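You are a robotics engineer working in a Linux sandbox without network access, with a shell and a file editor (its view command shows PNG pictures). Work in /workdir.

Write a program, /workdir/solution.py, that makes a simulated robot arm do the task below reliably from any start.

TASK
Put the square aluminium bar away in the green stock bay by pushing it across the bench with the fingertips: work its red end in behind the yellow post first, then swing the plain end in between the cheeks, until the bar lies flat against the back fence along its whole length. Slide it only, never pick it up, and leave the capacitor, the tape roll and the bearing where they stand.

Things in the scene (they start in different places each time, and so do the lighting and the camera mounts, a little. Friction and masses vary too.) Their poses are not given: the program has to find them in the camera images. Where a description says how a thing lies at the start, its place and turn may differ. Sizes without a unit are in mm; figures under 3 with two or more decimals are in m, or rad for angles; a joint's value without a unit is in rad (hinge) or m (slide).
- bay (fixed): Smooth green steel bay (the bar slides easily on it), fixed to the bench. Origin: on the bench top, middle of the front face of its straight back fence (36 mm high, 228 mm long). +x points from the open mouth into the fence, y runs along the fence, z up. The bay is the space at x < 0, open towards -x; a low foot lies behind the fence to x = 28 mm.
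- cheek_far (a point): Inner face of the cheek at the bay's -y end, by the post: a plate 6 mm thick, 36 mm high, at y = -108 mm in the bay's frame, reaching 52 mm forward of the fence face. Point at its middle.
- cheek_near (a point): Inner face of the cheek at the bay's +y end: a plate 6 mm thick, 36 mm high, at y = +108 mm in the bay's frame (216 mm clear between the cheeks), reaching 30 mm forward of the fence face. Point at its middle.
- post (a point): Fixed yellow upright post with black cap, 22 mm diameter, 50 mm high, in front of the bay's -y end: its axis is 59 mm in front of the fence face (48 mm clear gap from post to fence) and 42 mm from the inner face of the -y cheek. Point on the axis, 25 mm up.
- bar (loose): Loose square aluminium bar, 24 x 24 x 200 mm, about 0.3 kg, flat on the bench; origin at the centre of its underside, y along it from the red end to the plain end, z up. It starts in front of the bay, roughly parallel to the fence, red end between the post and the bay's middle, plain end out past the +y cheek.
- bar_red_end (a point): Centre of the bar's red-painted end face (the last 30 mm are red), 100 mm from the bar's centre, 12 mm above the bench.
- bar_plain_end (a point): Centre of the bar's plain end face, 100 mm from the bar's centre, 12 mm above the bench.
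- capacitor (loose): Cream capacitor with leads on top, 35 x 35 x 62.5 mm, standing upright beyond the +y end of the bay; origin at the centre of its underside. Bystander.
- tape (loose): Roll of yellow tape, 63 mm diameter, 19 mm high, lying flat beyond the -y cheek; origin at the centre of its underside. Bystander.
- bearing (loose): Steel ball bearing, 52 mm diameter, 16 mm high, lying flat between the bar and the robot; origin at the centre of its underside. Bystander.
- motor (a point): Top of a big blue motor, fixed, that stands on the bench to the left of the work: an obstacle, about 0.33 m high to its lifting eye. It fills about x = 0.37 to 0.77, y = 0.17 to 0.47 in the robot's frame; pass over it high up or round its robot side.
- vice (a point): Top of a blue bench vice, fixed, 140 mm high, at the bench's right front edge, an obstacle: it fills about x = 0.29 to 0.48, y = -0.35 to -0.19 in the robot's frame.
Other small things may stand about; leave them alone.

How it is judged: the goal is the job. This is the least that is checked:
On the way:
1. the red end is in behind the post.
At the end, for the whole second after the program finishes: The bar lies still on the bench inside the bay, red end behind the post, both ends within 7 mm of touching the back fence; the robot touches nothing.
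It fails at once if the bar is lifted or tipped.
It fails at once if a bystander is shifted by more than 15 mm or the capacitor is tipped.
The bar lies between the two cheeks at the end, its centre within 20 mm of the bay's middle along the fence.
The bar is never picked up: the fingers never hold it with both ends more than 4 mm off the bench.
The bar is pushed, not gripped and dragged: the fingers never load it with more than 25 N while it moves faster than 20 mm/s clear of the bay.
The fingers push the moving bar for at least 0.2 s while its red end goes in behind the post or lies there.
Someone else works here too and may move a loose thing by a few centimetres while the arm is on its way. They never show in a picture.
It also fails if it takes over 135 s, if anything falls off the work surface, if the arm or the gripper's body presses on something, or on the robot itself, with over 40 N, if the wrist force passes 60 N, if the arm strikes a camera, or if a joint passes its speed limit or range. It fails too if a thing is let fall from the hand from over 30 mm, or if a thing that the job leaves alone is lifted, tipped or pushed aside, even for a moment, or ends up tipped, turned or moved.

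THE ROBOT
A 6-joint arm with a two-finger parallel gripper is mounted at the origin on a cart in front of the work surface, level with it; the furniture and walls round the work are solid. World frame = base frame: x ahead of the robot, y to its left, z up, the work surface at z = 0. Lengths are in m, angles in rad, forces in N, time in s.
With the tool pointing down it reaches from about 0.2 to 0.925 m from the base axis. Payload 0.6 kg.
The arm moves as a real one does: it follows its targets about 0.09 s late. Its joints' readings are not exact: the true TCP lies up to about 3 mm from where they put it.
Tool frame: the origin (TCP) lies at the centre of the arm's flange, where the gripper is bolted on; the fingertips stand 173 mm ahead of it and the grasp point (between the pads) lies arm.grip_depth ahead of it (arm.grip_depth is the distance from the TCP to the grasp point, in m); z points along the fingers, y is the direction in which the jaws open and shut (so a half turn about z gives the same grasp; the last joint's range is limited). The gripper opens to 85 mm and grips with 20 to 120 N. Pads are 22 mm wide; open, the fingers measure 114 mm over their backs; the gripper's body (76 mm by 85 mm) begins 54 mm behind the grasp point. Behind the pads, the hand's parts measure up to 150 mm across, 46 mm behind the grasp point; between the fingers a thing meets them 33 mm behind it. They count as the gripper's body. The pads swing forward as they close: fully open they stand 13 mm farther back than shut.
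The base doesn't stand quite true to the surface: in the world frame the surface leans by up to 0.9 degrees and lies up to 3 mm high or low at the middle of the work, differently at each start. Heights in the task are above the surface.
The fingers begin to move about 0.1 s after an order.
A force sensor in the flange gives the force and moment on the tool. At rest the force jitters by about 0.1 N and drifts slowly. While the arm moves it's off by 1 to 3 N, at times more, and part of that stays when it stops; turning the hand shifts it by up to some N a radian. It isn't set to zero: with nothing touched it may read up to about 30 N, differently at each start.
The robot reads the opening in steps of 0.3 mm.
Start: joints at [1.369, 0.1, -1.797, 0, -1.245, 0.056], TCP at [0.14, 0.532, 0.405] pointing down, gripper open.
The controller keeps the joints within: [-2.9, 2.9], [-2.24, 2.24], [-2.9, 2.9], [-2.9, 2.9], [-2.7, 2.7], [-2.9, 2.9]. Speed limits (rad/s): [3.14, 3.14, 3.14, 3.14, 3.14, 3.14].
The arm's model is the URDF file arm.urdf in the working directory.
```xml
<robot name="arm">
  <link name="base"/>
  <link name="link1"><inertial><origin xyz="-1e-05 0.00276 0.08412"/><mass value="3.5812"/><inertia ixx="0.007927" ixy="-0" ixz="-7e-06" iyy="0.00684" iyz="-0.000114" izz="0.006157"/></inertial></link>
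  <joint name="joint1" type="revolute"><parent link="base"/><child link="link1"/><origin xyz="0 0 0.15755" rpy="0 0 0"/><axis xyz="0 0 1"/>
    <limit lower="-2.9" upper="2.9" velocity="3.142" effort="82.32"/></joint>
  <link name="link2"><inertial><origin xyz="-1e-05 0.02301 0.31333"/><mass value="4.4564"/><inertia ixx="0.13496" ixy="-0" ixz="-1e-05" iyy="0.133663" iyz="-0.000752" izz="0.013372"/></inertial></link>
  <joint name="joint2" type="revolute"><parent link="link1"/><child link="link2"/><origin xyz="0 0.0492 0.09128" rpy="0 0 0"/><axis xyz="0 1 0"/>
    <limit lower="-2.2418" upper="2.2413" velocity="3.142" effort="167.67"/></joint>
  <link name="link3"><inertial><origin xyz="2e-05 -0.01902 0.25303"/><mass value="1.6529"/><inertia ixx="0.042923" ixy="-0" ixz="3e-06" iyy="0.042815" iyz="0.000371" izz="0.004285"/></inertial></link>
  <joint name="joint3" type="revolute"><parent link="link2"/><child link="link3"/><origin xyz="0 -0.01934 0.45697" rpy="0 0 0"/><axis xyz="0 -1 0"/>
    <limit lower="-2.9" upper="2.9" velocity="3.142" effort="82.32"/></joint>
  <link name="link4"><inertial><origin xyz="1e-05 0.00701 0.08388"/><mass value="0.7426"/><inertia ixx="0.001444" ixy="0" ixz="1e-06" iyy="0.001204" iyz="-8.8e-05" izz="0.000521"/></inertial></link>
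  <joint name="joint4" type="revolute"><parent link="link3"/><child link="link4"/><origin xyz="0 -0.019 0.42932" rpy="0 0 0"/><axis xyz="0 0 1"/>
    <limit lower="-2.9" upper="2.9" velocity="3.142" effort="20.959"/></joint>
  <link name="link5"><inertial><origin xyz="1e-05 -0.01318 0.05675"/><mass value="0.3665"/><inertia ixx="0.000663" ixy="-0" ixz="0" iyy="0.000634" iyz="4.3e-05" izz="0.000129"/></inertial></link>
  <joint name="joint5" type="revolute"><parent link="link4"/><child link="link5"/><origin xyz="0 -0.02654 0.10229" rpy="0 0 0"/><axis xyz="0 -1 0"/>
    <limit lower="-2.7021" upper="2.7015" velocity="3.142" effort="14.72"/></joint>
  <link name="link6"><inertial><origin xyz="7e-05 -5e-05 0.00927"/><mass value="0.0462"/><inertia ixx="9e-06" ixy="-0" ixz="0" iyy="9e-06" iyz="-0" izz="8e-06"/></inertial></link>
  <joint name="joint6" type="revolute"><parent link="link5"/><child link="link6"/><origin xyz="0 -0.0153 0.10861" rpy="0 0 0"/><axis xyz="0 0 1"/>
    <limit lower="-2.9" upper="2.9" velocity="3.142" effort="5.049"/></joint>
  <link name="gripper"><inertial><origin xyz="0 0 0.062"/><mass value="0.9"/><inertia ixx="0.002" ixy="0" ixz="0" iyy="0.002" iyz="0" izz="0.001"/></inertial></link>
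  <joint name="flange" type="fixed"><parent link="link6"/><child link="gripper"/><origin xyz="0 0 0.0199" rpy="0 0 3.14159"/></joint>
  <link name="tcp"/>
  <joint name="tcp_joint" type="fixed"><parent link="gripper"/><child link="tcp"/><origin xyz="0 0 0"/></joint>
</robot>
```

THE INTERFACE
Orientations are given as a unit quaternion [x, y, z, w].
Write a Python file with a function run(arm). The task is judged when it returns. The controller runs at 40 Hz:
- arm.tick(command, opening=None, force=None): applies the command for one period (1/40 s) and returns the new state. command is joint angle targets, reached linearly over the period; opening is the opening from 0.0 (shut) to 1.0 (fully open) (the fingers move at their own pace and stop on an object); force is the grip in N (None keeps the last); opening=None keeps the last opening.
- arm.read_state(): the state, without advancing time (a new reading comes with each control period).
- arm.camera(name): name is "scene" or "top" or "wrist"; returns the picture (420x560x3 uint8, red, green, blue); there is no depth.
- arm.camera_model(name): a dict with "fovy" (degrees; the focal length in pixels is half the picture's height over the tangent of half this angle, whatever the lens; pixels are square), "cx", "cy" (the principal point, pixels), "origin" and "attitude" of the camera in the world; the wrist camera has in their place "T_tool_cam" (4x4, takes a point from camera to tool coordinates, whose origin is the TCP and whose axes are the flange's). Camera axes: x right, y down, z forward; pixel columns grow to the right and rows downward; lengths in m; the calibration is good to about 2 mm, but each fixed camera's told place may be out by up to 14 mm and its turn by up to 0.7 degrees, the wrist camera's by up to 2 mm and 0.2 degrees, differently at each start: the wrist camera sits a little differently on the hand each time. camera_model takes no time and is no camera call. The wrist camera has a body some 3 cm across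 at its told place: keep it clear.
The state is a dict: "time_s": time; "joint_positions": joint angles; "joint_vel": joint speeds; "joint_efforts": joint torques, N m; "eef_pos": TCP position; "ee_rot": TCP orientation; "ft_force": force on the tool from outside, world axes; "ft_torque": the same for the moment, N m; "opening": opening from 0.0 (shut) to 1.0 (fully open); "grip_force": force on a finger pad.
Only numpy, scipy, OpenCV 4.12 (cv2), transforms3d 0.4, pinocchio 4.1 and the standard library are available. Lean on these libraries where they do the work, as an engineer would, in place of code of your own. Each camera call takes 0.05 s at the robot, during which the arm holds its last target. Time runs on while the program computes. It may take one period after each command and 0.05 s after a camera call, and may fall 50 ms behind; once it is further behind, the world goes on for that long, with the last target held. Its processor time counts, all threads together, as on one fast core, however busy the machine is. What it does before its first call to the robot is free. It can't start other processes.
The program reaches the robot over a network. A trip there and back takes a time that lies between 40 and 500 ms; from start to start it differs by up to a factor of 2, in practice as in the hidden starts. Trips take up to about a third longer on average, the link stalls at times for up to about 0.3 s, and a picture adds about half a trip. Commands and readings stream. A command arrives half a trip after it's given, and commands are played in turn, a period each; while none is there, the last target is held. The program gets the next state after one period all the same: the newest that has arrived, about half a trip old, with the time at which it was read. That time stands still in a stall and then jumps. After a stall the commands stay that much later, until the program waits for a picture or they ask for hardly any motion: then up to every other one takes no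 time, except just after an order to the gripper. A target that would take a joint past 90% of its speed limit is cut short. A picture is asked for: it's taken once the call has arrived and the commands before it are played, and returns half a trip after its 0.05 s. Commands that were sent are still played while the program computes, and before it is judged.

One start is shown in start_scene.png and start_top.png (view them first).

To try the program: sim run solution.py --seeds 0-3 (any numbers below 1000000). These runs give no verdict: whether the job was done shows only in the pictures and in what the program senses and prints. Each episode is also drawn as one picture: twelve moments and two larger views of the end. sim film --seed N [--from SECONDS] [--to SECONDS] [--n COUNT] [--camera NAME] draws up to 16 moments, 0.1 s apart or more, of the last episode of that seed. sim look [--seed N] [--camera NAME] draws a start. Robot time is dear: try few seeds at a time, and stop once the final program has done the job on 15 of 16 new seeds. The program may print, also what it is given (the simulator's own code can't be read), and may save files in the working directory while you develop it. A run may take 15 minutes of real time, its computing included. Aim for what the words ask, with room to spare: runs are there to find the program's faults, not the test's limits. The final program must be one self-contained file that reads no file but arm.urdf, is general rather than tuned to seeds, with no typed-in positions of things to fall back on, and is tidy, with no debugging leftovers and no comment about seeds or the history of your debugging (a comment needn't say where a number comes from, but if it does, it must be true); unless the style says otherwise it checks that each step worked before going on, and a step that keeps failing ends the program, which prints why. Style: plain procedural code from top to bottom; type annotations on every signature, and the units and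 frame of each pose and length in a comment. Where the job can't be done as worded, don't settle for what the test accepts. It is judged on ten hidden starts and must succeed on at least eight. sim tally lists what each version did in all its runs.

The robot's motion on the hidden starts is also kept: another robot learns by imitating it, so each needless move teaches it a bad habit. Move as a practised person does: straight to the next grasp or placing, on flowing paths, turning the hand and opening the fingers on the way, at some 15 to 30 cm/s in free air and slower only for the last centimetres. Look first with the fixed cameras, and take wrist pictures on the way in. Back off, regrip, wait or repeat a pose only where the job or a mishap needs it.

View /workdir/start_scene.png

View /workdir/start_top.png

```bash
cd /workdir; ls -la; sim --help; cat arm.urdf | head -50; nproc; python -V
```

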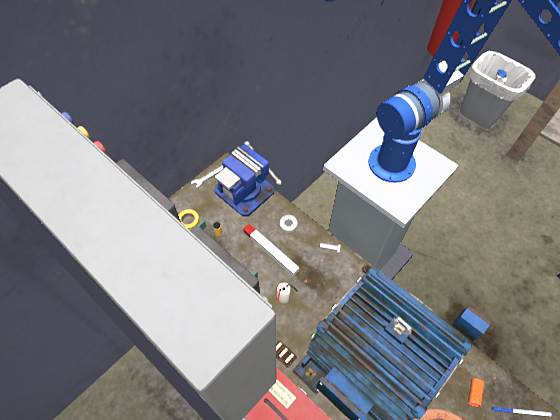

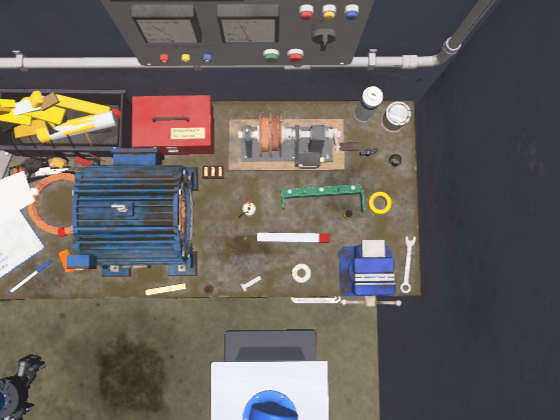

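```text
total 632
drwxr-xr-x  3 agent agent   4096 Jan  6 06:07 .
drwxr-xr-x 23 root  root    4096 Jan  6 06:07 ..
-rw-r--r--  1 agent agent   3021 Jan  1  1970 arm.urdf
drwxr-xr-x  2 agent agent   4096 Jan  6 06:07 pics
-rw-r--r--  1 agent agent 346899 Jan  1  1970 start_scene.png
-rw-r--r--  1 agent agent 280988 Jan  1  1970 start_top.png
usage: sim [-h] {run,look,film,tally} ...

positional arguments:
  {run,look,film,tally}

options:
  -h, --help            show this help message and exit
<robot name="arm">
  <link name="base"/>
  <link name="link1"><inertial><origin xyz="-1e-05 0.00276 0.08412"/><mass value="3.5812"/><inertia ixx="0.007927" ixy="-0" ixz="-7e-06" iyy="0.00684" iyz="-0.000114" izz="0.006157"/></inertial></link>
  <joint name="joint1" type="revolute"><parent link="base"/><child link="link1"/><origin xyz="0 0 0.15755" rpy="0 0 0"/><axis xyz="0 0 1"/>
    <limit lower="-2.9" upper="2.9" velocity="3.142" effort="82.32"/></joint>
  <link name="link2"><inertial><origin xyz="-1e-05 0.02301 0.31333"/><mass value="4.4564"/><inertia ixx="0.13496" ixy="-0" ixz="-1e-05" iyy="0.133663" iyz="-0.000752" izz="0.013372"/></inertial></link>
  <joint name="joint2" type="revolute"><parent link="link1"/><child link="link2"/><origin xyz="0 0.0492 0.09128" rpy="0 0 0"/><axis xyz="0 1 0"/>
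    <limit lower="-2.2418" upper="2.2413" velocity="3.142" effort="167.67"/></joint>
  <link name="link3"><inertial><origin xyz="2e-05 -0.01902 0.25303"/><mass value="1.6529"/><inertia ixx="0.042923" ixy="-0" ixz="3e-06" iyy="0.042815" iyz="0.000371" izz="0.004285"/></inertial></link>
  <joint name="joint3" type="revolute"><parent link="link2"/><child link="link3"/><origin xyz="0 -0.01934 0.45697" rpy="0 0 0"/><axis xyz="0 -1 0"/>
    <limit lower="-2.9" upper="2.9" velocity="3.142" effort="82.32"/></joint>
  <link name="link4"><inertial><origin xyz="1e-05 0.00701 0.08388"/><mass value="0.7426"/><inertia ixx="0.001444" ixy="0" ixz="1e-06" iyy="0.001204" iyz="-8.8e-05" izz="0.000521"/></inertial></link>
  <joint name="joint4" type="revolute"><parent link="link3"/><child link="link4"/><origin xyz="0 -0.019 0.42932" rpy="0 0 0"/><axis xyz="0 0 1"/>
    <limit lower="-2.9" upper="2.9" velocity="3.142" effort="20.959"/></joint>
  <link name="link5"><inertial><origin xyz="1e-05 -0.01318 0.05675"/><mass value="0.3665"/><inertia ixx="0.000663" ixy="-0" ixz="0" iyy="0.000634" iyz="4.3e-05" izz="0.000129"/></inertial></link>
  <joint name="joint5" type="revolute"><parent link="link4"/><child link="link5"/><origin xyz="0 -0.02654 0.10229" rpy="0 0 0"/><axis xyz="0 -1 0"/>
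    <limit lower="-2.7021" upper="2.7015" velocity="3.142" effort="14.72"/></joint>
  <link name="link6"><inertial><origin xyz="7e-05 -5e-05 0.00927"/><mass value="0.0462"/><inertia ixx="9e-06" ixy="-0" ixz="0" iyy="9e-06" iyz="-0" izz="8e-06"/></inertial></link>
  <joint name="joint6" type="revolute"><parent link="link5"/><child link="link6"/><origin xyz="0 -0.0153 0.10861" rpy="0 0 0"/><axis xyz="0 0 1"/>
    <limit lower="-2.9" upper="2.9" velocity="3.142" effort="5.049"/></joint>
  <link name="gripper"><inertial><origin xyz="0 0 0.062"/><mass value="0.9"/><inertia ixx="0.002" ixy="0" ixz="0" iyy="0.002" iyz="0" izz="0.001"/></inertial></link>
  <joint name="flange" type="fixed"><parent link="link6"/><child link="gripper"/><origin xyz="0 0 0.0199" rpy="0 0 3.14159"/></joint>
  <link name="tcp"/>
  <joint name="tcp_joint" type="fixed"><parent link="gripper"/><child link="tcp"/><origin xyz="0 0 0"/></joint>
</robot>4
Python 3.13.15
```

```bash
cd /workdir; for c in run look film tally; do sim $c --help; done; ls pics
cat > probe.py <<'E'
import numpy as np, cv2
def run(arm):
    print(arm.grip_depth, [a for a in dir(arm) if not a.startswith('_')])
    print(arm.read_state())
    for n in ("scene","top","wrist"):
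        print(n, arm.camera_model(n))
        cv2.imwrite(f"p_{n}.png", arm.camera(n)[:,:,::-1])
        print(arm.read_state()['time_s'])
E
sim run probe.py --seeds 0
python -c "
import cv2
i=cv2.imread('start_top.png');cv2.imwrite('z.png',cv2.resize(i[100:320,190:440],None,fx=4,fy=4,interpolation=cv2.INTER_CUBIC))"
```

View /workdir/z.png

```text
usage: sim run [-h] [--seeds SEEDS] [--film] program

positional arguments:
  program

options:
  -h, --help     show this help message and exit
  --seeds SEEDS
  --film
usage: sim look [-h] [--seed SEED] [--camera CAMERA]

options:
  -h, --help       show this help message and exit
  --seed SEED
  --camera CAMERA
usage: sim film [-h] [--seed SEED] [--from START] [--to STOP] [--n N]
                [--camera CAMERA]

options:
  -h, --help       show this help message and exit
  --seed SEED
  --from START
  --to STOP
  --n N
  --camera CAMERA
usage: sim tally [-h] [program]

positional arguments:
  program

options:
  -h, --help  show this help message and exit
seed 0: ran (3.16 s)
  peaks (forces smoothed over 0.04 s; joint_speed as a share of its limit): {'wrist_N': 0.03, 'joint_speed': 0.0}
  printed:
    0.1547 ['IKError', 'camera', 'camera_model', 'grip_depth', 'read_state', 'tick']
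    {'time_s': 0.0, 'joint_positions': array([ 1.36939717e+00,  1.00328037e-01, -1.79711177e+00,  6.43714848e-05,
           -1.24473401e+00,  5.63907930e-02]), 'joint_vel': array([ 0.00161246, -0.00091949, -0.00385028, -0.00186102, -0.00210133,
           -0.00020881]), 'joint_efforts': array([-3.62852920e-03, -1.71735934e+01,  1.47464380e+01, -4.58169613e-01,
           -1.33237299e-02,  4.13297275e-03]), 'eef_pos': array([0.14020742, 0.53189921, 0.40441407]), 'ee_rot': array([ 7.92137615e-01,  6.10342456e-01, -2.39755015e-04,  1.66984351e-04]), 'ft_force': array([  3.67670964,   6.82874867, -11.42297864]), 'ft_torque': array([ 0.17914614, -0.22157756, -0.07431041]), 'grip_force': 0.0, 'opening': 1.001030444964871}
    scene {'fovy': 50.588347987018025, 'cx': 276.6212982594561, 'cy': 220.1524880938416, 'origin': array([0.88649765, 0.30387918, 1.13920711]), 'attitude': array([ 0.40785756,  0.87646298, -0.2307993 , -0.11043794])}
    0.4083
    top {'fovy': 42.53751667304326, 'cx': 276.90313711721154, 'cy': 218.58480055745048, 'origin': array([ 0.41743783, -0.01536732,  1.51801632]), 'attitude': array([-0.70542088,  0.70774638, -0.02450558,  0.02959608])}
    1.0417
    wrist {'fovy': 59.73328573708624, 'cx': 282.6564246387313, 'cy': 207.995319377656, 'T_tool_cam': array([[ 3.62245990e-04, -9.45682972e-01, -3.25090119e-01,
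             8.56163418e-02],
           [ 9.99999486e-01,  3.47528622e-05,  1.01319786e-03,
            -2.49165729e-03],
           [-9.46866155e-04, -3.25090319e-01,  9.45682499e-01,
             3.10325232e-02],
           [ 0.00000000e+00,  0.00000000e+00,  0.00000000e+00,
             1.00000000e+00]])}
    1.6167
1 run
```

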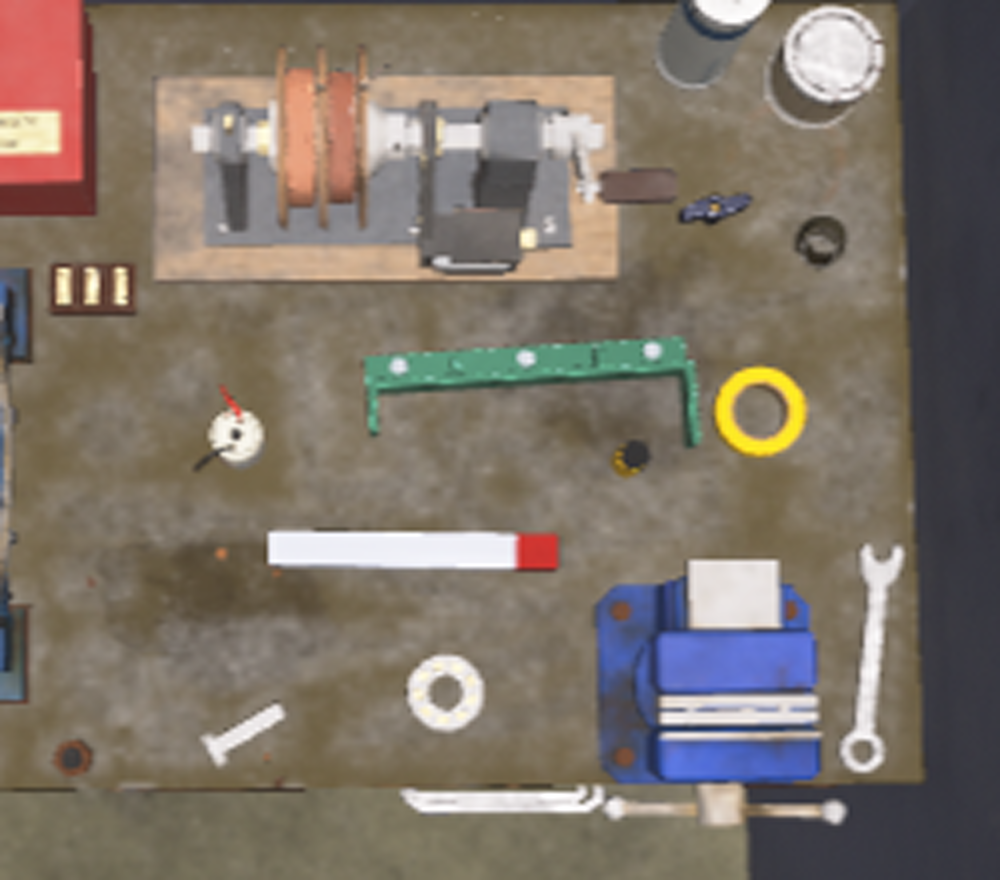

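```bash
cd /workdir; for s in 1 2 3 4 5 6; do sim look --seed $s --camera top; done; sim look --seed 1 --camera wrist; ls pics . 
```

```text
picture: /workdir/pics/look_1.png
picture: /workdir/pics/look_2.png
picture: /workdir/pics/look_3.png
picture: /workdir/pics/look_4.png
picture: /workdir/pics/look_5.png
picture: /workdir/pics/look_6.png
picture: /workdir/pics/look_7.png
.:
arm.urdf
p_scene.png
p_top.png
p_wrist.png
pics
probe.py
start_scene.png
start_top.png
z.png

pics:
look_1.png
look_2.png
look_3.png
look_4.png
look_5.png
look_6.png
look_7.png
```

```bash
cd /workdir; python -c "
import cv2,numpy as np
L=[cv2.imread(f'pics/look_{i}.png') for i in range(1,7)];print(L[0].shape)
L=[cv2.resize(i[110:320,170:450],None,fx=2.2,fy=2.2,interpolation=cv2.INTER_CUBIC) for i in L]
cv2.imwrite('z.png',np.vstack([np.hstack(L[:3]),np.hstack(L[3:])]))"
```

View /workdir/z.png

View /workdir/pics/look_7.png

```text
(420, 560, 3)
```

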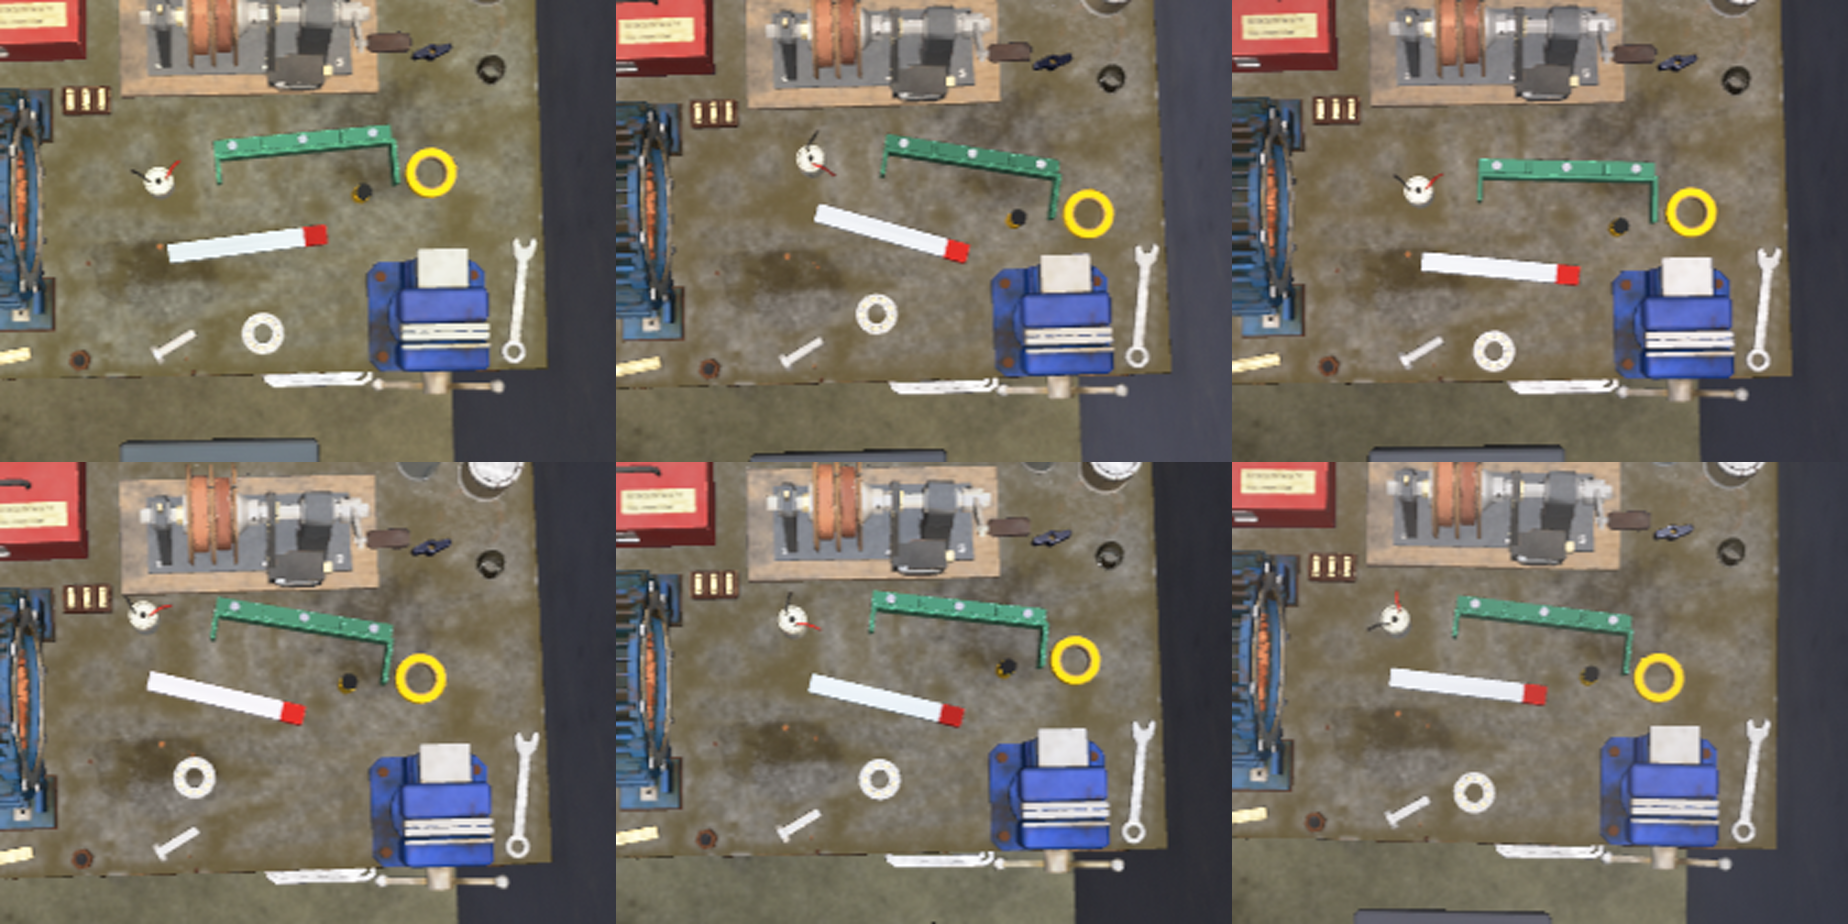

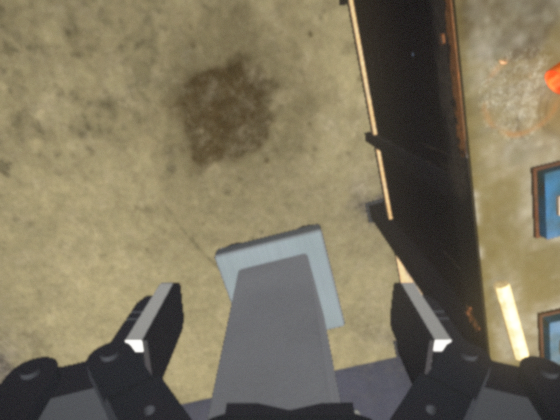

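```bash
cd /workdir; mkdir -p d; cat > probe.py <<'E'
import numpy as np, cv2, pickle, pinocchio as pin
from scipy.spatial.transform import Rotation as Rot
from scipy.interpolate import BPoly
M=pin.buildModelFromUrdf("arm.urdf");D=M.createData();F=M.getFrameId("tcp")
def pose(p):
    R=Rot.from_euler('ZY',[p[3],-p[4]]).as_matrix()@np.diag([1.,-1,-1])
    return pin.SE3(R,p[:3]-R[:,2]*.173)
def ik(p,q):
    T=pose(p);q=q.copy()
    for i in range(20):
        pin.framesForwardKinematics(M,D,q)
        e=pin.log6(D.oMf[F].actInv(T)).vector
        if np.linalg.norm(e)<1e-6:break
        q+=np.linalg.solve(pin.computeFrameJacobian(M,D,q,F),e)
    return q
def run(arm):
    s=arm.read_state();q=s['joint_positions'].copy()
    log=[];cm={n:arm.camera_model(n) for n in('top','wrist','scene')}
    def pic(n):
        im=arm.camera(n);log.append((n,im,arm.read_state()));print(n,log[-1][2]['time_s'],log[-1][2]['eef_pos'])
    pic('top')
    R=Rot.from_quat(s['ee_rot']).as_matrix()
    cur=np.r_[s['eef_pos']+R[:,2]*.173,np.arctan2(R[1,0],R[0,0]),0]
    def go(pts,T,op=None):
        nonlocal q,cur
        B=BPoly(np.array([cur]+pts)[:,None,:],[0,1]);n=int(T*40)
        for i in range(1,n+1):
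            u=i/n;q=ik(B(u**3*(10-15*u+6*u*u)),q);arm.tick(q,op)
        for i in range(6):arm.tick(q)
        cur=np.array(pts[-1],float)
    go([[.2,.25,.23,.8,0],[.25,-.03,.23,.2,.1],[.47,-.04,.17,0,.2]],3.5);pic('wrist');pic('top')
    go([[.46,-.04,.10,0,.2]],1);pic('wrist')
    go([[.46,-.04,.05,0,.2]],1);pic('wrist');pic('top');pic('scene')
    go([[.46,-.04,.2,0,.2],[.58,-.08,.2,0,.2]],2,0.);pic('wrist')
    go([[.64,-.08,.2,0,.2]],1);pic('wrist')
    pickle.dump((cm,log),open(f"d/probe_{cm['top']['cx']:.2f}.pkl",'wb'))
E
sim run probe.py --seeds 3-4; ls d pics
```

```text
seed 3: ran (18.78 s)
  peaks (forces smoothed over 0.04 s; joint_speed as a share of its limit): {'wrist_N': 0.7, 'joint_speed': 0.42}
  printed:
    top 0.6083 [0.14013544 0.53151205 0.40375356]
    wrist 5.125 [ 0.43554262 -0.04009051  0.33964229]
    top 6.0833 [ 0.4356317  -0.03998415  0.33954881]
    wrist 8.2 [ 0.42568826 -0.03996277  0.26947764]
    wrist 10.2667 [ 0.4256149  -0.04001425  0.21942016]
    top 11.0833 [ 0.42561959 -0.04001288  0.21954816]
    scene 12.0417 [ 0.42562183 -0.04001455  0.21955003]
    wrist 15.0583 [ 0.54544432 -0.07993617  0.36962185]
    wrist 17.0833 [ 0.60560891 -0.07995748  0.36931708]
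seed 4: ran (18.52 s)
  peaks (forces smoothed over 0.04 s; joint_speed as a share of its limit): {'wrist_N': 2.12, 'joint_speed': 0.42}
  printed:
    top 0.6083 [0.14020297 0.53190246 0.40442461]
    wrist 5.175 [ 0.4355421  -0.04007234  0.33965762]
    top 5.9667 [ 0.435622   -0.0399811   0.33953696]
    wrist 8.0833 [ 0.42572204 -0.03996356  0.26971899]
    wrist 10.1583 [ 0.42567407 -0.04001471  0.21955341]
    top 11.0333 [ 0.42559929 -0.04001347  0.21948953]
    scene 11.9 [ 0.4256002  -0.04001509  0.21949026]
    wrist 14.9333 [ 0.54552694 -0.07992955  0.3696975 ]
    wrist 16.9333 [ 0.60562952 -0.07995653  0.36935409]
seed 3 drawn, picture: /workdir/pics/film_3_3.png
seed 4 drawn, picture: /workdir/pics/film_3_4.png
2 run
d:
probe_276.90.pkl

pics:
film_3_3.png
film_3_4.png
look_1.png
look_2.png
look_3.png
look_4.png
look_5.png
look_6.png
look_7.png
```

```bash
cd /workdir; python -c "
import cv2,numpy as np,pickle
cm,log=pickle.load(open('d/probe_276.90.pkl','rb'));print(cm)
L=[l[1][:,:,::-1] for l in log[1:]]+[log[0][1][:,:,::-1]]
cv2.imwrite('z.png',np.vstack([np.hstack(L[i:i+3]) for i in (0,3,6)]))
cv2.imwrite('z2.png',cv2.resize(L[2],None,fx=3,fy=3,interpolation=cv2.INTER_CUBIC))"
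```

View /workdir/z.png

View /workdir/z2.png

View /workdir/pics/film_3_3.png

```text
{'top': {'fovy': 42.53751667304326, 'cx': 276.90313711721154, 'cy': 218.58480055745048, 'origin': array([ 0.39169341, -0.0282661 ,  1.53153457]), 'attitude': array([-0.7022455 ,  0.71093675, -0.02562994,  0.02762792])}, 'wrist': {'fovy': 59.73328573708624, 'cx': 282.6564246387313, 'cy': 207.995319377656, 'T_tool_cam': array([[ 3.62245990e-04, -9.45682972e-01, -3.25090119e-01,
         8.56166689e-02],
       [ 9.99999486e-01,  3.47528622e-05,  1.01319786e-03,
        -2.49334459e-03],
       [-9.46866155e-04, -3.25090319e-01,  9.45682499e-01,
         3.10324591e-02],
       [ 0.00000000e+00,  0.00000000e+00,  0.00000000e+00,
         1.00000000e+00]])}, 'scene': {'fovy': 50.588347987018025, 'cx': 276.6212982594561, 'cy': 220.1524880938416, 'origin': array([0.87412699, 0.32807807, 1.14417864]), 'attitude': array([ 0.39538004,  0.88547286, -0.22324475, -0.09886466])}}
```

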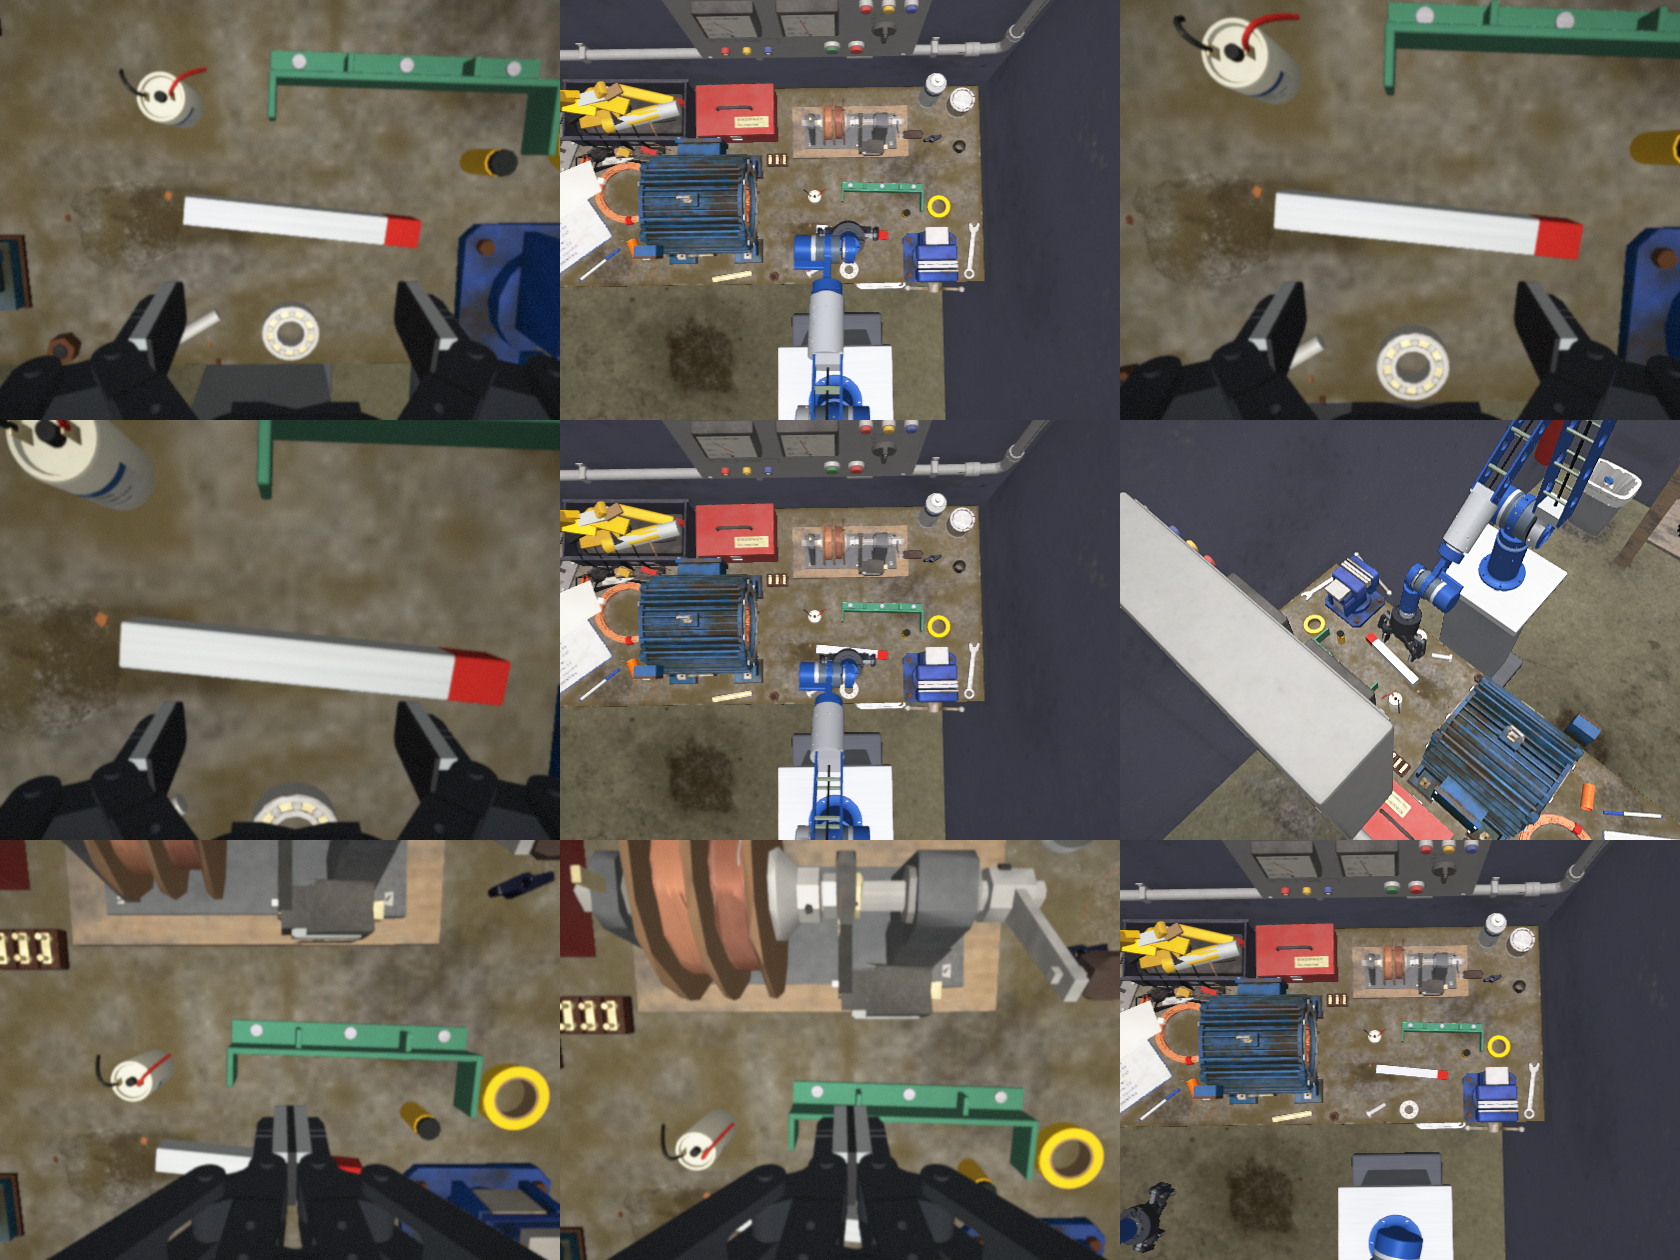

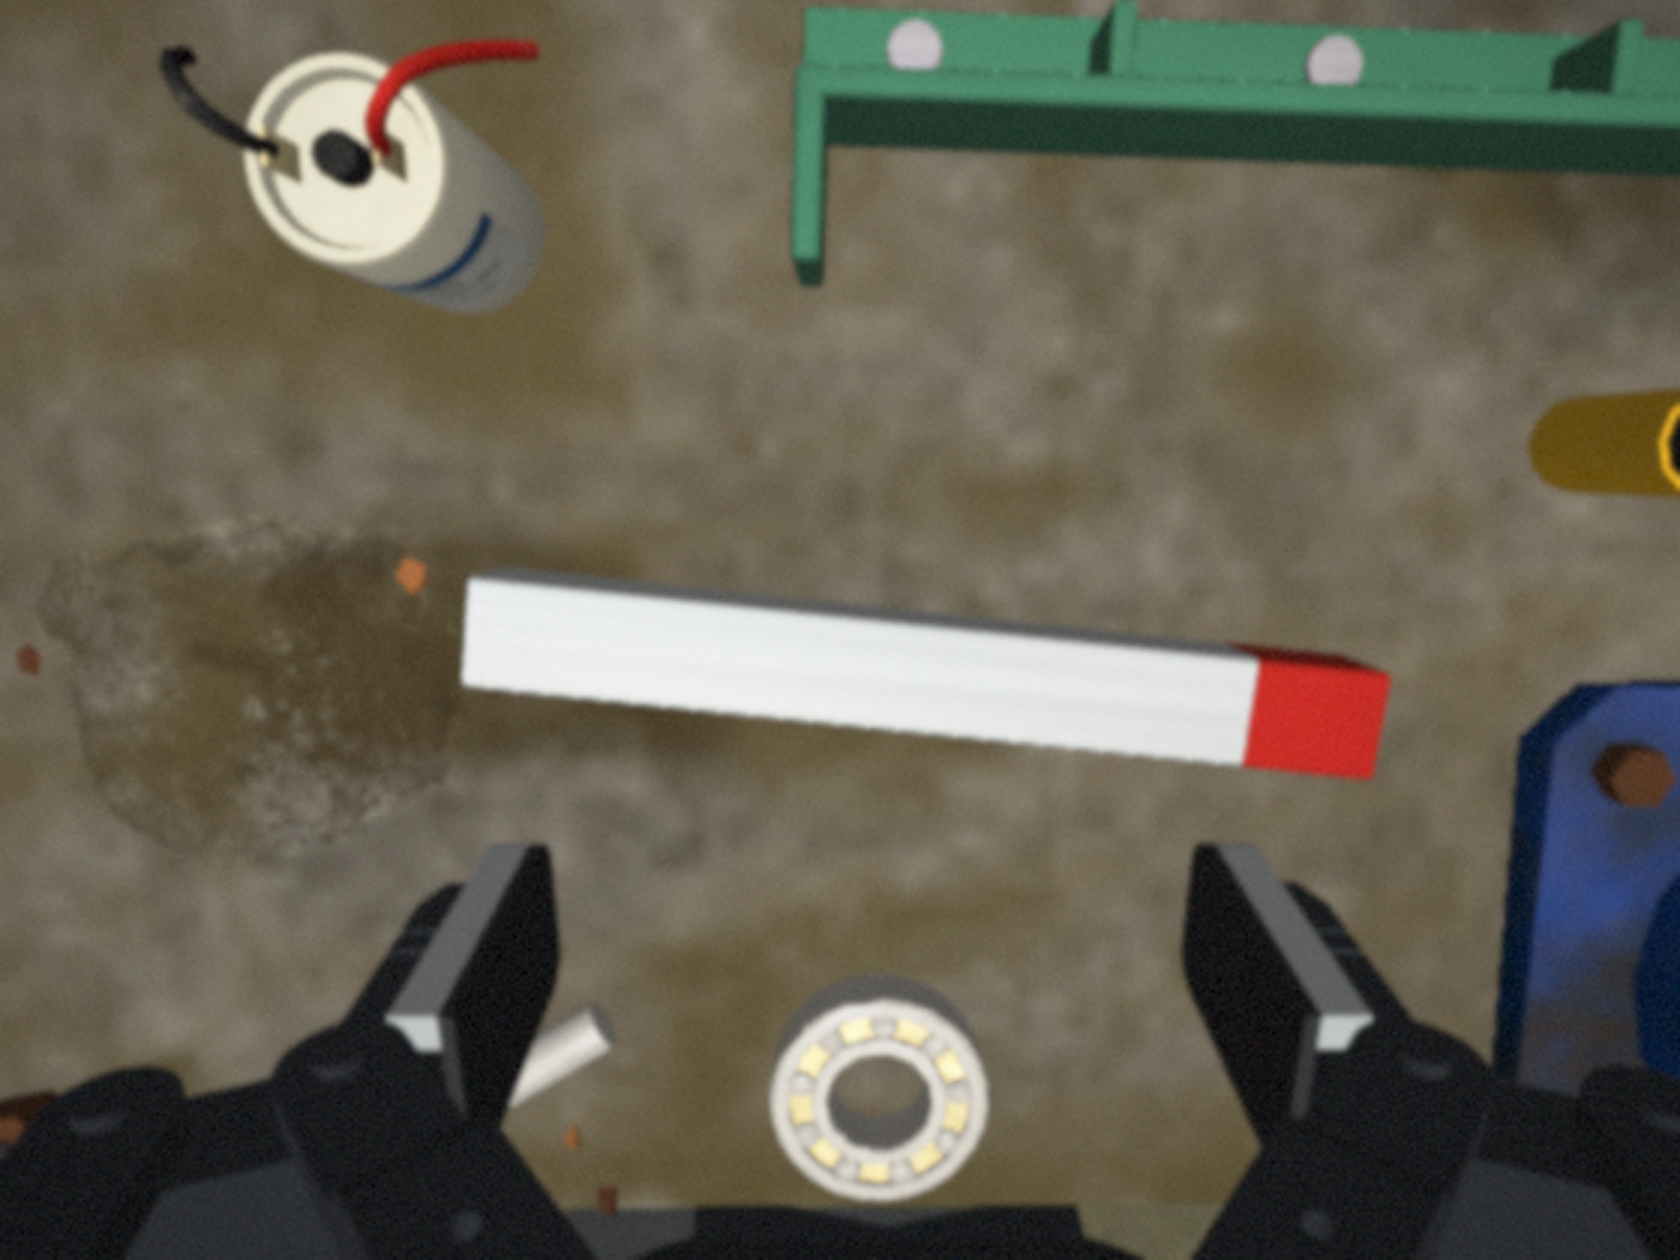

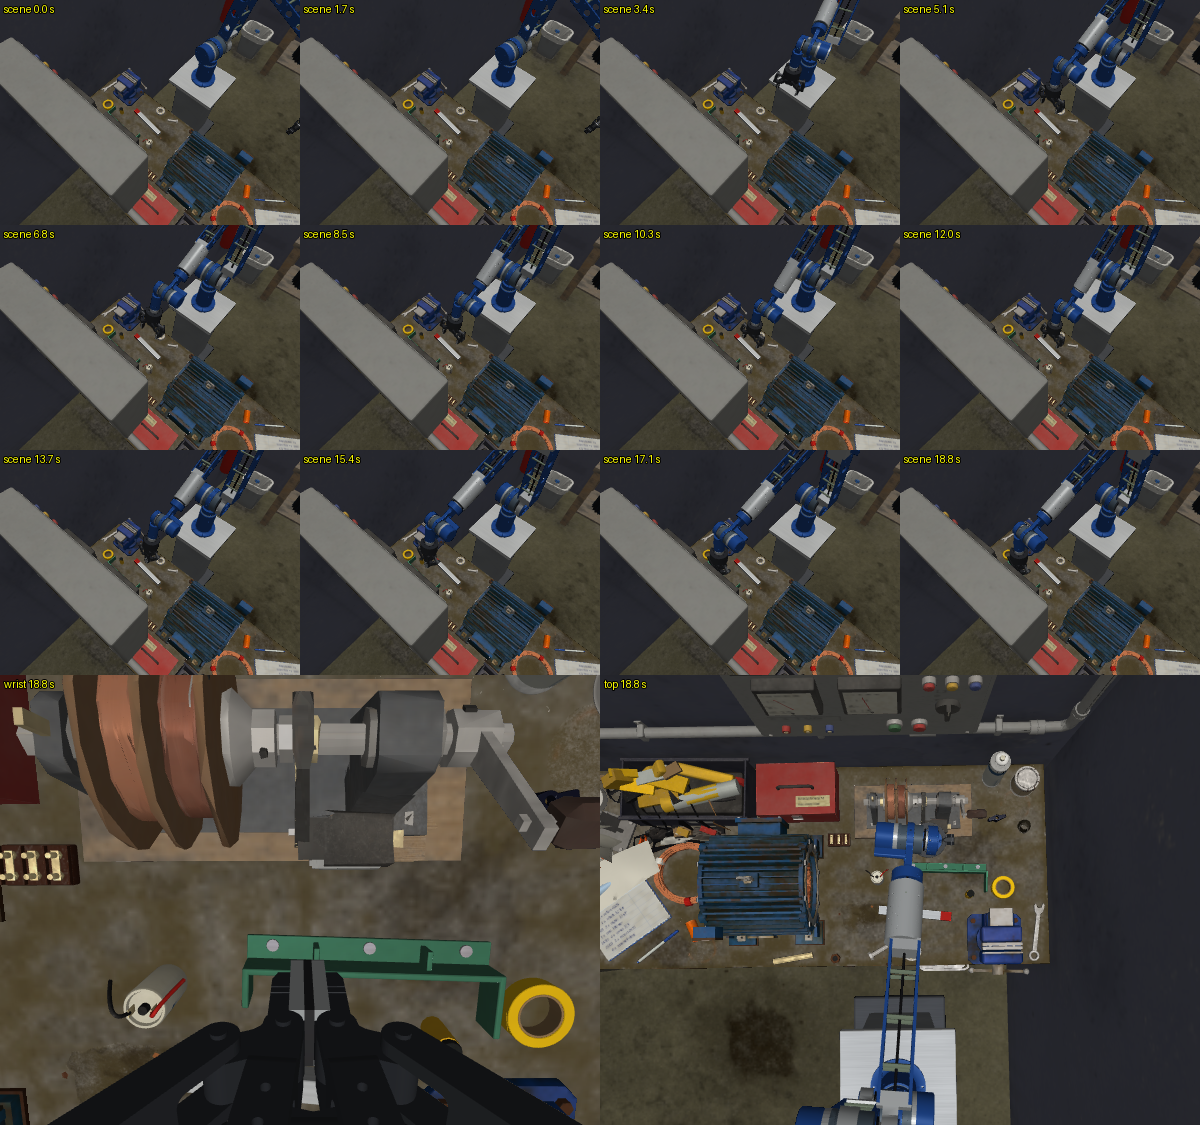

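```bash
cd /workdir; cat > cal.py <<'E'
import cv2,numpy as np,pickle
from scipy.spatial.transform import Rotation as Rot
from scipy.optimize import least_squares
from scipy.ndimage import map_coordinates
cm,log=pickle.load(open('d/probe_276.90.pkl','rb'))
def cam(n,s):
    m=cm[n];T=np.eye(4)
    if n=='wrist':
        T[:3,:3]=Rot.from_quat(s['ee_rot']).as_matrix();T[:3,3]=s['eef_pos'];T=T@m['T_tool_cam']
    else: T[:3,:3]=Rot.from_quat(m['attitude']).as_matrix();T[:3,3]=m['origin']
    return T,210/np.tan(np.radians(m['fovy']/2)),np.array([m['cx'],m['cy']])
def proj(c,P,k=0):
    T,f,pp=c;p=(P-T[:3,3])@T[:3,:3];u=p[:,:2]/p[:,2:];return u*(1+k*(u**2).sum(1,keepdims=True))*f+pp
def back(c,uv,z):
    T,f,pp=c;d=T[:3,:3]@np.r_[(np.array(uv)-pp)/f,1];return T[:3,3]+d*(z-T[2,3])/d[2]
def place(p,P): return P@Rot.from_euler('z',p[3]).as_matrix().T+p[:3]
def edges(poly,z,skip=()):
    P=[];N=[]
    for i,(a,b) in enumerate(zip(poly,np.roll(poly,-1,0))):
        if i in skip: continue
        L=np.linalg.norm(b-a);t=(b-a)/L
        for s in np.linspace(2.5,L-2.5,max(2,int(L/4))): P.append(np.r_[a+t*s,z]);N.append([t[1],-t[0],0])
    return np.array(P)/1e3,np.array(N)
BAR=edges(np.array([[12,-100],[12,100],[-12,100],[-12,-100.]]),24)
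BAY=edges(np.array([[6,-114],[6,114],[-30,114],[-30,108],[0,108],[0,-108],[-52,-108],[-52,-114.]]),36,(0,))
def meas(c,im,p,E,ch,k,R):
    P,N=E;u=proj(c,place(p,P),k);n=proj(c,place(p,P+N*1e-3),k)-u;n/=np.linalg.norm(n,axis=1,keepdims=True)
    s=np.arange(-R,R+.01,.25);X=u[:,None]+n[:,None]*s[:,None]
    f=im.astype(float)@ch
    g=lambda X:map_coordinates(f,[X[...,1],X[...,0]],order=1,cval=np.nan)
    d=g(X-n[:,None])-g(X+n[:,None]);ok=np.isfinite(d).all(1);d=np.nan_to_num(d)
    m=d.max(1);w=np.clip(d-.6*m[:,None],0,None)+1e-9;o=(w*s).sum(1)/w.sum(1)
    ok&=m>.6*np.median(m[ok])
    return P[ok],(u+n*o[:,None])[ok],n[ok]
if __name__=="__main__":
  W=[(cam(n,s),im) for n,im,s in log if n=='wrist']
  c=W[0][0];a=back(c,(184,210),.024);b=back(c,(419,234),.024);bar=np.r_[(a+b)[:2]/2,0,np.arctan2(*(a-b)[1::-1])-np.pi/2]
  a=back(c,(276,77),.036);b=back(c,(553,86),.036);bay=np.r_[(a+b)[:2]/2,0,np.arctan2(*(a-b)[1::-1])-np.pi/2]
  print(bar,bay)
  for k in(-.06,-.03,0,.03,.06):
    print('k',k)
    for nm,p0,E,ch,ids in(('bar',bar,BAR,[1,0,0],(0,1,2)),('bay',bay,BAY,[-1,1,0],(0,1,3,4))):
      for i in ids:
        c,im=W[i];p=p0
        for R in(8,5,3,3):
            P,u,n=meas(c,im,p,E,np.array(ch),k,R)
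            r=least_squares(lambda p:((proj(c,place(p,P),k)-u)*n).sum(1),p,loss='cauchy',f_scale=.5);p=r.x
        print(nm,i,np.round(p*1e3,1),len(P),np.median(abs(r.fun)).round(3))
  def tri(obs):
    r=least_squares(lambda P:np.concatenate([proj(c,P[None])[0]-uv for c,uv in obs]),[.6,0,0]);return r.x.round(3),r.fun.round(1)
  print('counter',tri([(W[3][0],(293,94)),(W[4][0],(292,176))]))
  print('flange',tri([(W[3][0],(150,58)),(W[4][0],(150,158))]))
  ct=cam('top',None);print('top bar',back(ct,(1377-1120,1071-840),.024),back(ct,(1447-1120,1075-840),.024))
  for uv,z in(((202,170),.02),((202,262),.02),((190,210),.28),((190,210),.2),((130,200),.33)):print(uv,back(ct,uv,z))
E
python cal.py; python -c "
import cv2,numpy as np,pickle
cm,log=pickle.load(open('d/probe_276.90.pkl','rb'))
a=cv2.resize(log[5][1][120:320,130:380,::-1],None,fx=4,fy=4,interpolation=cv2.INTER_CUBIC)
b=cv2.resize(log[6][1][120:420,250:500,::-1],(667,800),interpolation=cv2.INTER_CUBIC)
cv2.imwrite('z.png',np.hstack([a,b]))
cv2.imwrite('z2.png',cv2.resize(log[8][1][220:,130:450,::-1],None,fx=4,fy=4,interpolation=cv2.INTER_CUBIC))"
```

View /workdir/z.png

View /workdir/z2.png

```text
[ 0.47393636 -0.05416091  0.         -0.10334473] [ 0.58510045 -0.13909895  0.         -0.03116787]
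k -0.06
bar 0 [ 473.5  -54.3   -0.5 -104. ] 112 0.235
bar 1 [ 472.4  -52.1   -6.4 -104.5] 106 0.075
bar 2 [ 472.1  -51.2   -5.9 -103.6] 106 0.092
bay 0 [ 585.5 -140.9    6.4  -18.5] 79 0.252
bay 1 [ 587.4 -140.9    1.1  -11.5] 61 0.349
bay 3 [ 585.4 -142.6    3.1  -33.8] 80 0.069
bay 4 [ 586.2 -142.8    4.5  -37.4] 70 0.142
k -0.03
bar 0 [ 473.4  -54.2   -1.5 -103.9] 112 0.207
bar 1 [ 473.   -54.5   -1.1 -104.7] 112 0.359
bar 2 [ 471.3  -58.3   -6.3 -103.9] 106 0.075
bay 0 [ 585.1 -141.     4.   -27.9] 84 0.182
bay 1 [ 585.8 -141.1    1.1  -23.5] 59 0.203
bay 3 [ 585.1 -142.3    0.6  -33.4] 80 0.068
bay 4 [ 585.3 -142.4    1.2  -34.9] 71 0.063
k 0
bar 0 [ 473.2  -54.1   -2.5 -103.8] 112 0.178
bar 1 [ 471.8  -56.8   -7.1 -104.4] 106 0.075
bar 2 [ 471.9  -51.8   -6.8 -103.3] 106 0.086
bay 0 [ 585.3 -141.    -0.7  -33.1] 85 0.135
bay 1 [ 5.848e+02 -1.413e+02 -2.000e-01 -3.370e+01] 59 0.136
bay 3 [ 584.7 -141.9   -1.8  -33.2] 80 0.076
bay 4 [ 584.6 -142.    -1.9  -32.5] 72 0.062
k 0.03
bar 0 [ 473.1  -54.    -3.5 -103.7] 112 0.147
bar 1 [ 472.6  -54.1   -3.8 -104. ] 112 0.269
bar 2 [ 471.8  -52.1   -7.3 -102.9] 106 0.082
bay 0 [ 585.4 -140.9   -5.2  -40.1] 84 0.127
bay 1 [ 584.4 -141.3   -3.1  -41.8] 58 0.226
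bay 3 [ 584.4 -141.6   -4.2  -32.8] 80 0.087
bay 4 [ 583.8 -141.7   -4.8  -30.5] 71 0.091
k 0.06
bar 0 [ 473.   -53.9   -4.5 -103.6] 112 0.125
bar 1 [ 472.5  -54.    -5.  -104. ] 112 0.231
bar 2 [ 472.1  -53.4   -5.7 -102.8] 112 0.264
bay 0 [ 592.5 -140.   -40.8  -44.5] 81 0.216
bay 1 [ 604.4 -138.6  -65.1  -37.4] 63 0.16
bay 3 [ 584.1 -141.3   -6.4  -32.6] 80 0.089
bay 4 [ 583.  -141.3   -7.7  -28.8] 71 0.122
counter (array([ 0.683, -0.085,  0.079]), array([-0.3, -0. ,  0.4,  0. ]))
flange (array([0.697, 0.004, 0.124]), array([-2.1,  0.1,  2.2, -0.1]))
top bar [0.47136488 0.03140802 0.024     ] [ 0.45775653 -0.1641502   0.024     ]
(202, 170) [0.64633007 0.18561541 0.02      ]
(202, 262) [0.38676569 0.18606307 0.02      ]
(190, 210) [0.5087562  0.17696448 0.28      ]
(190, 210) [0.51623903 0.19008313 0.2       ]
(130, 200) [0.52826412 0.30330666 0.33      ]
```

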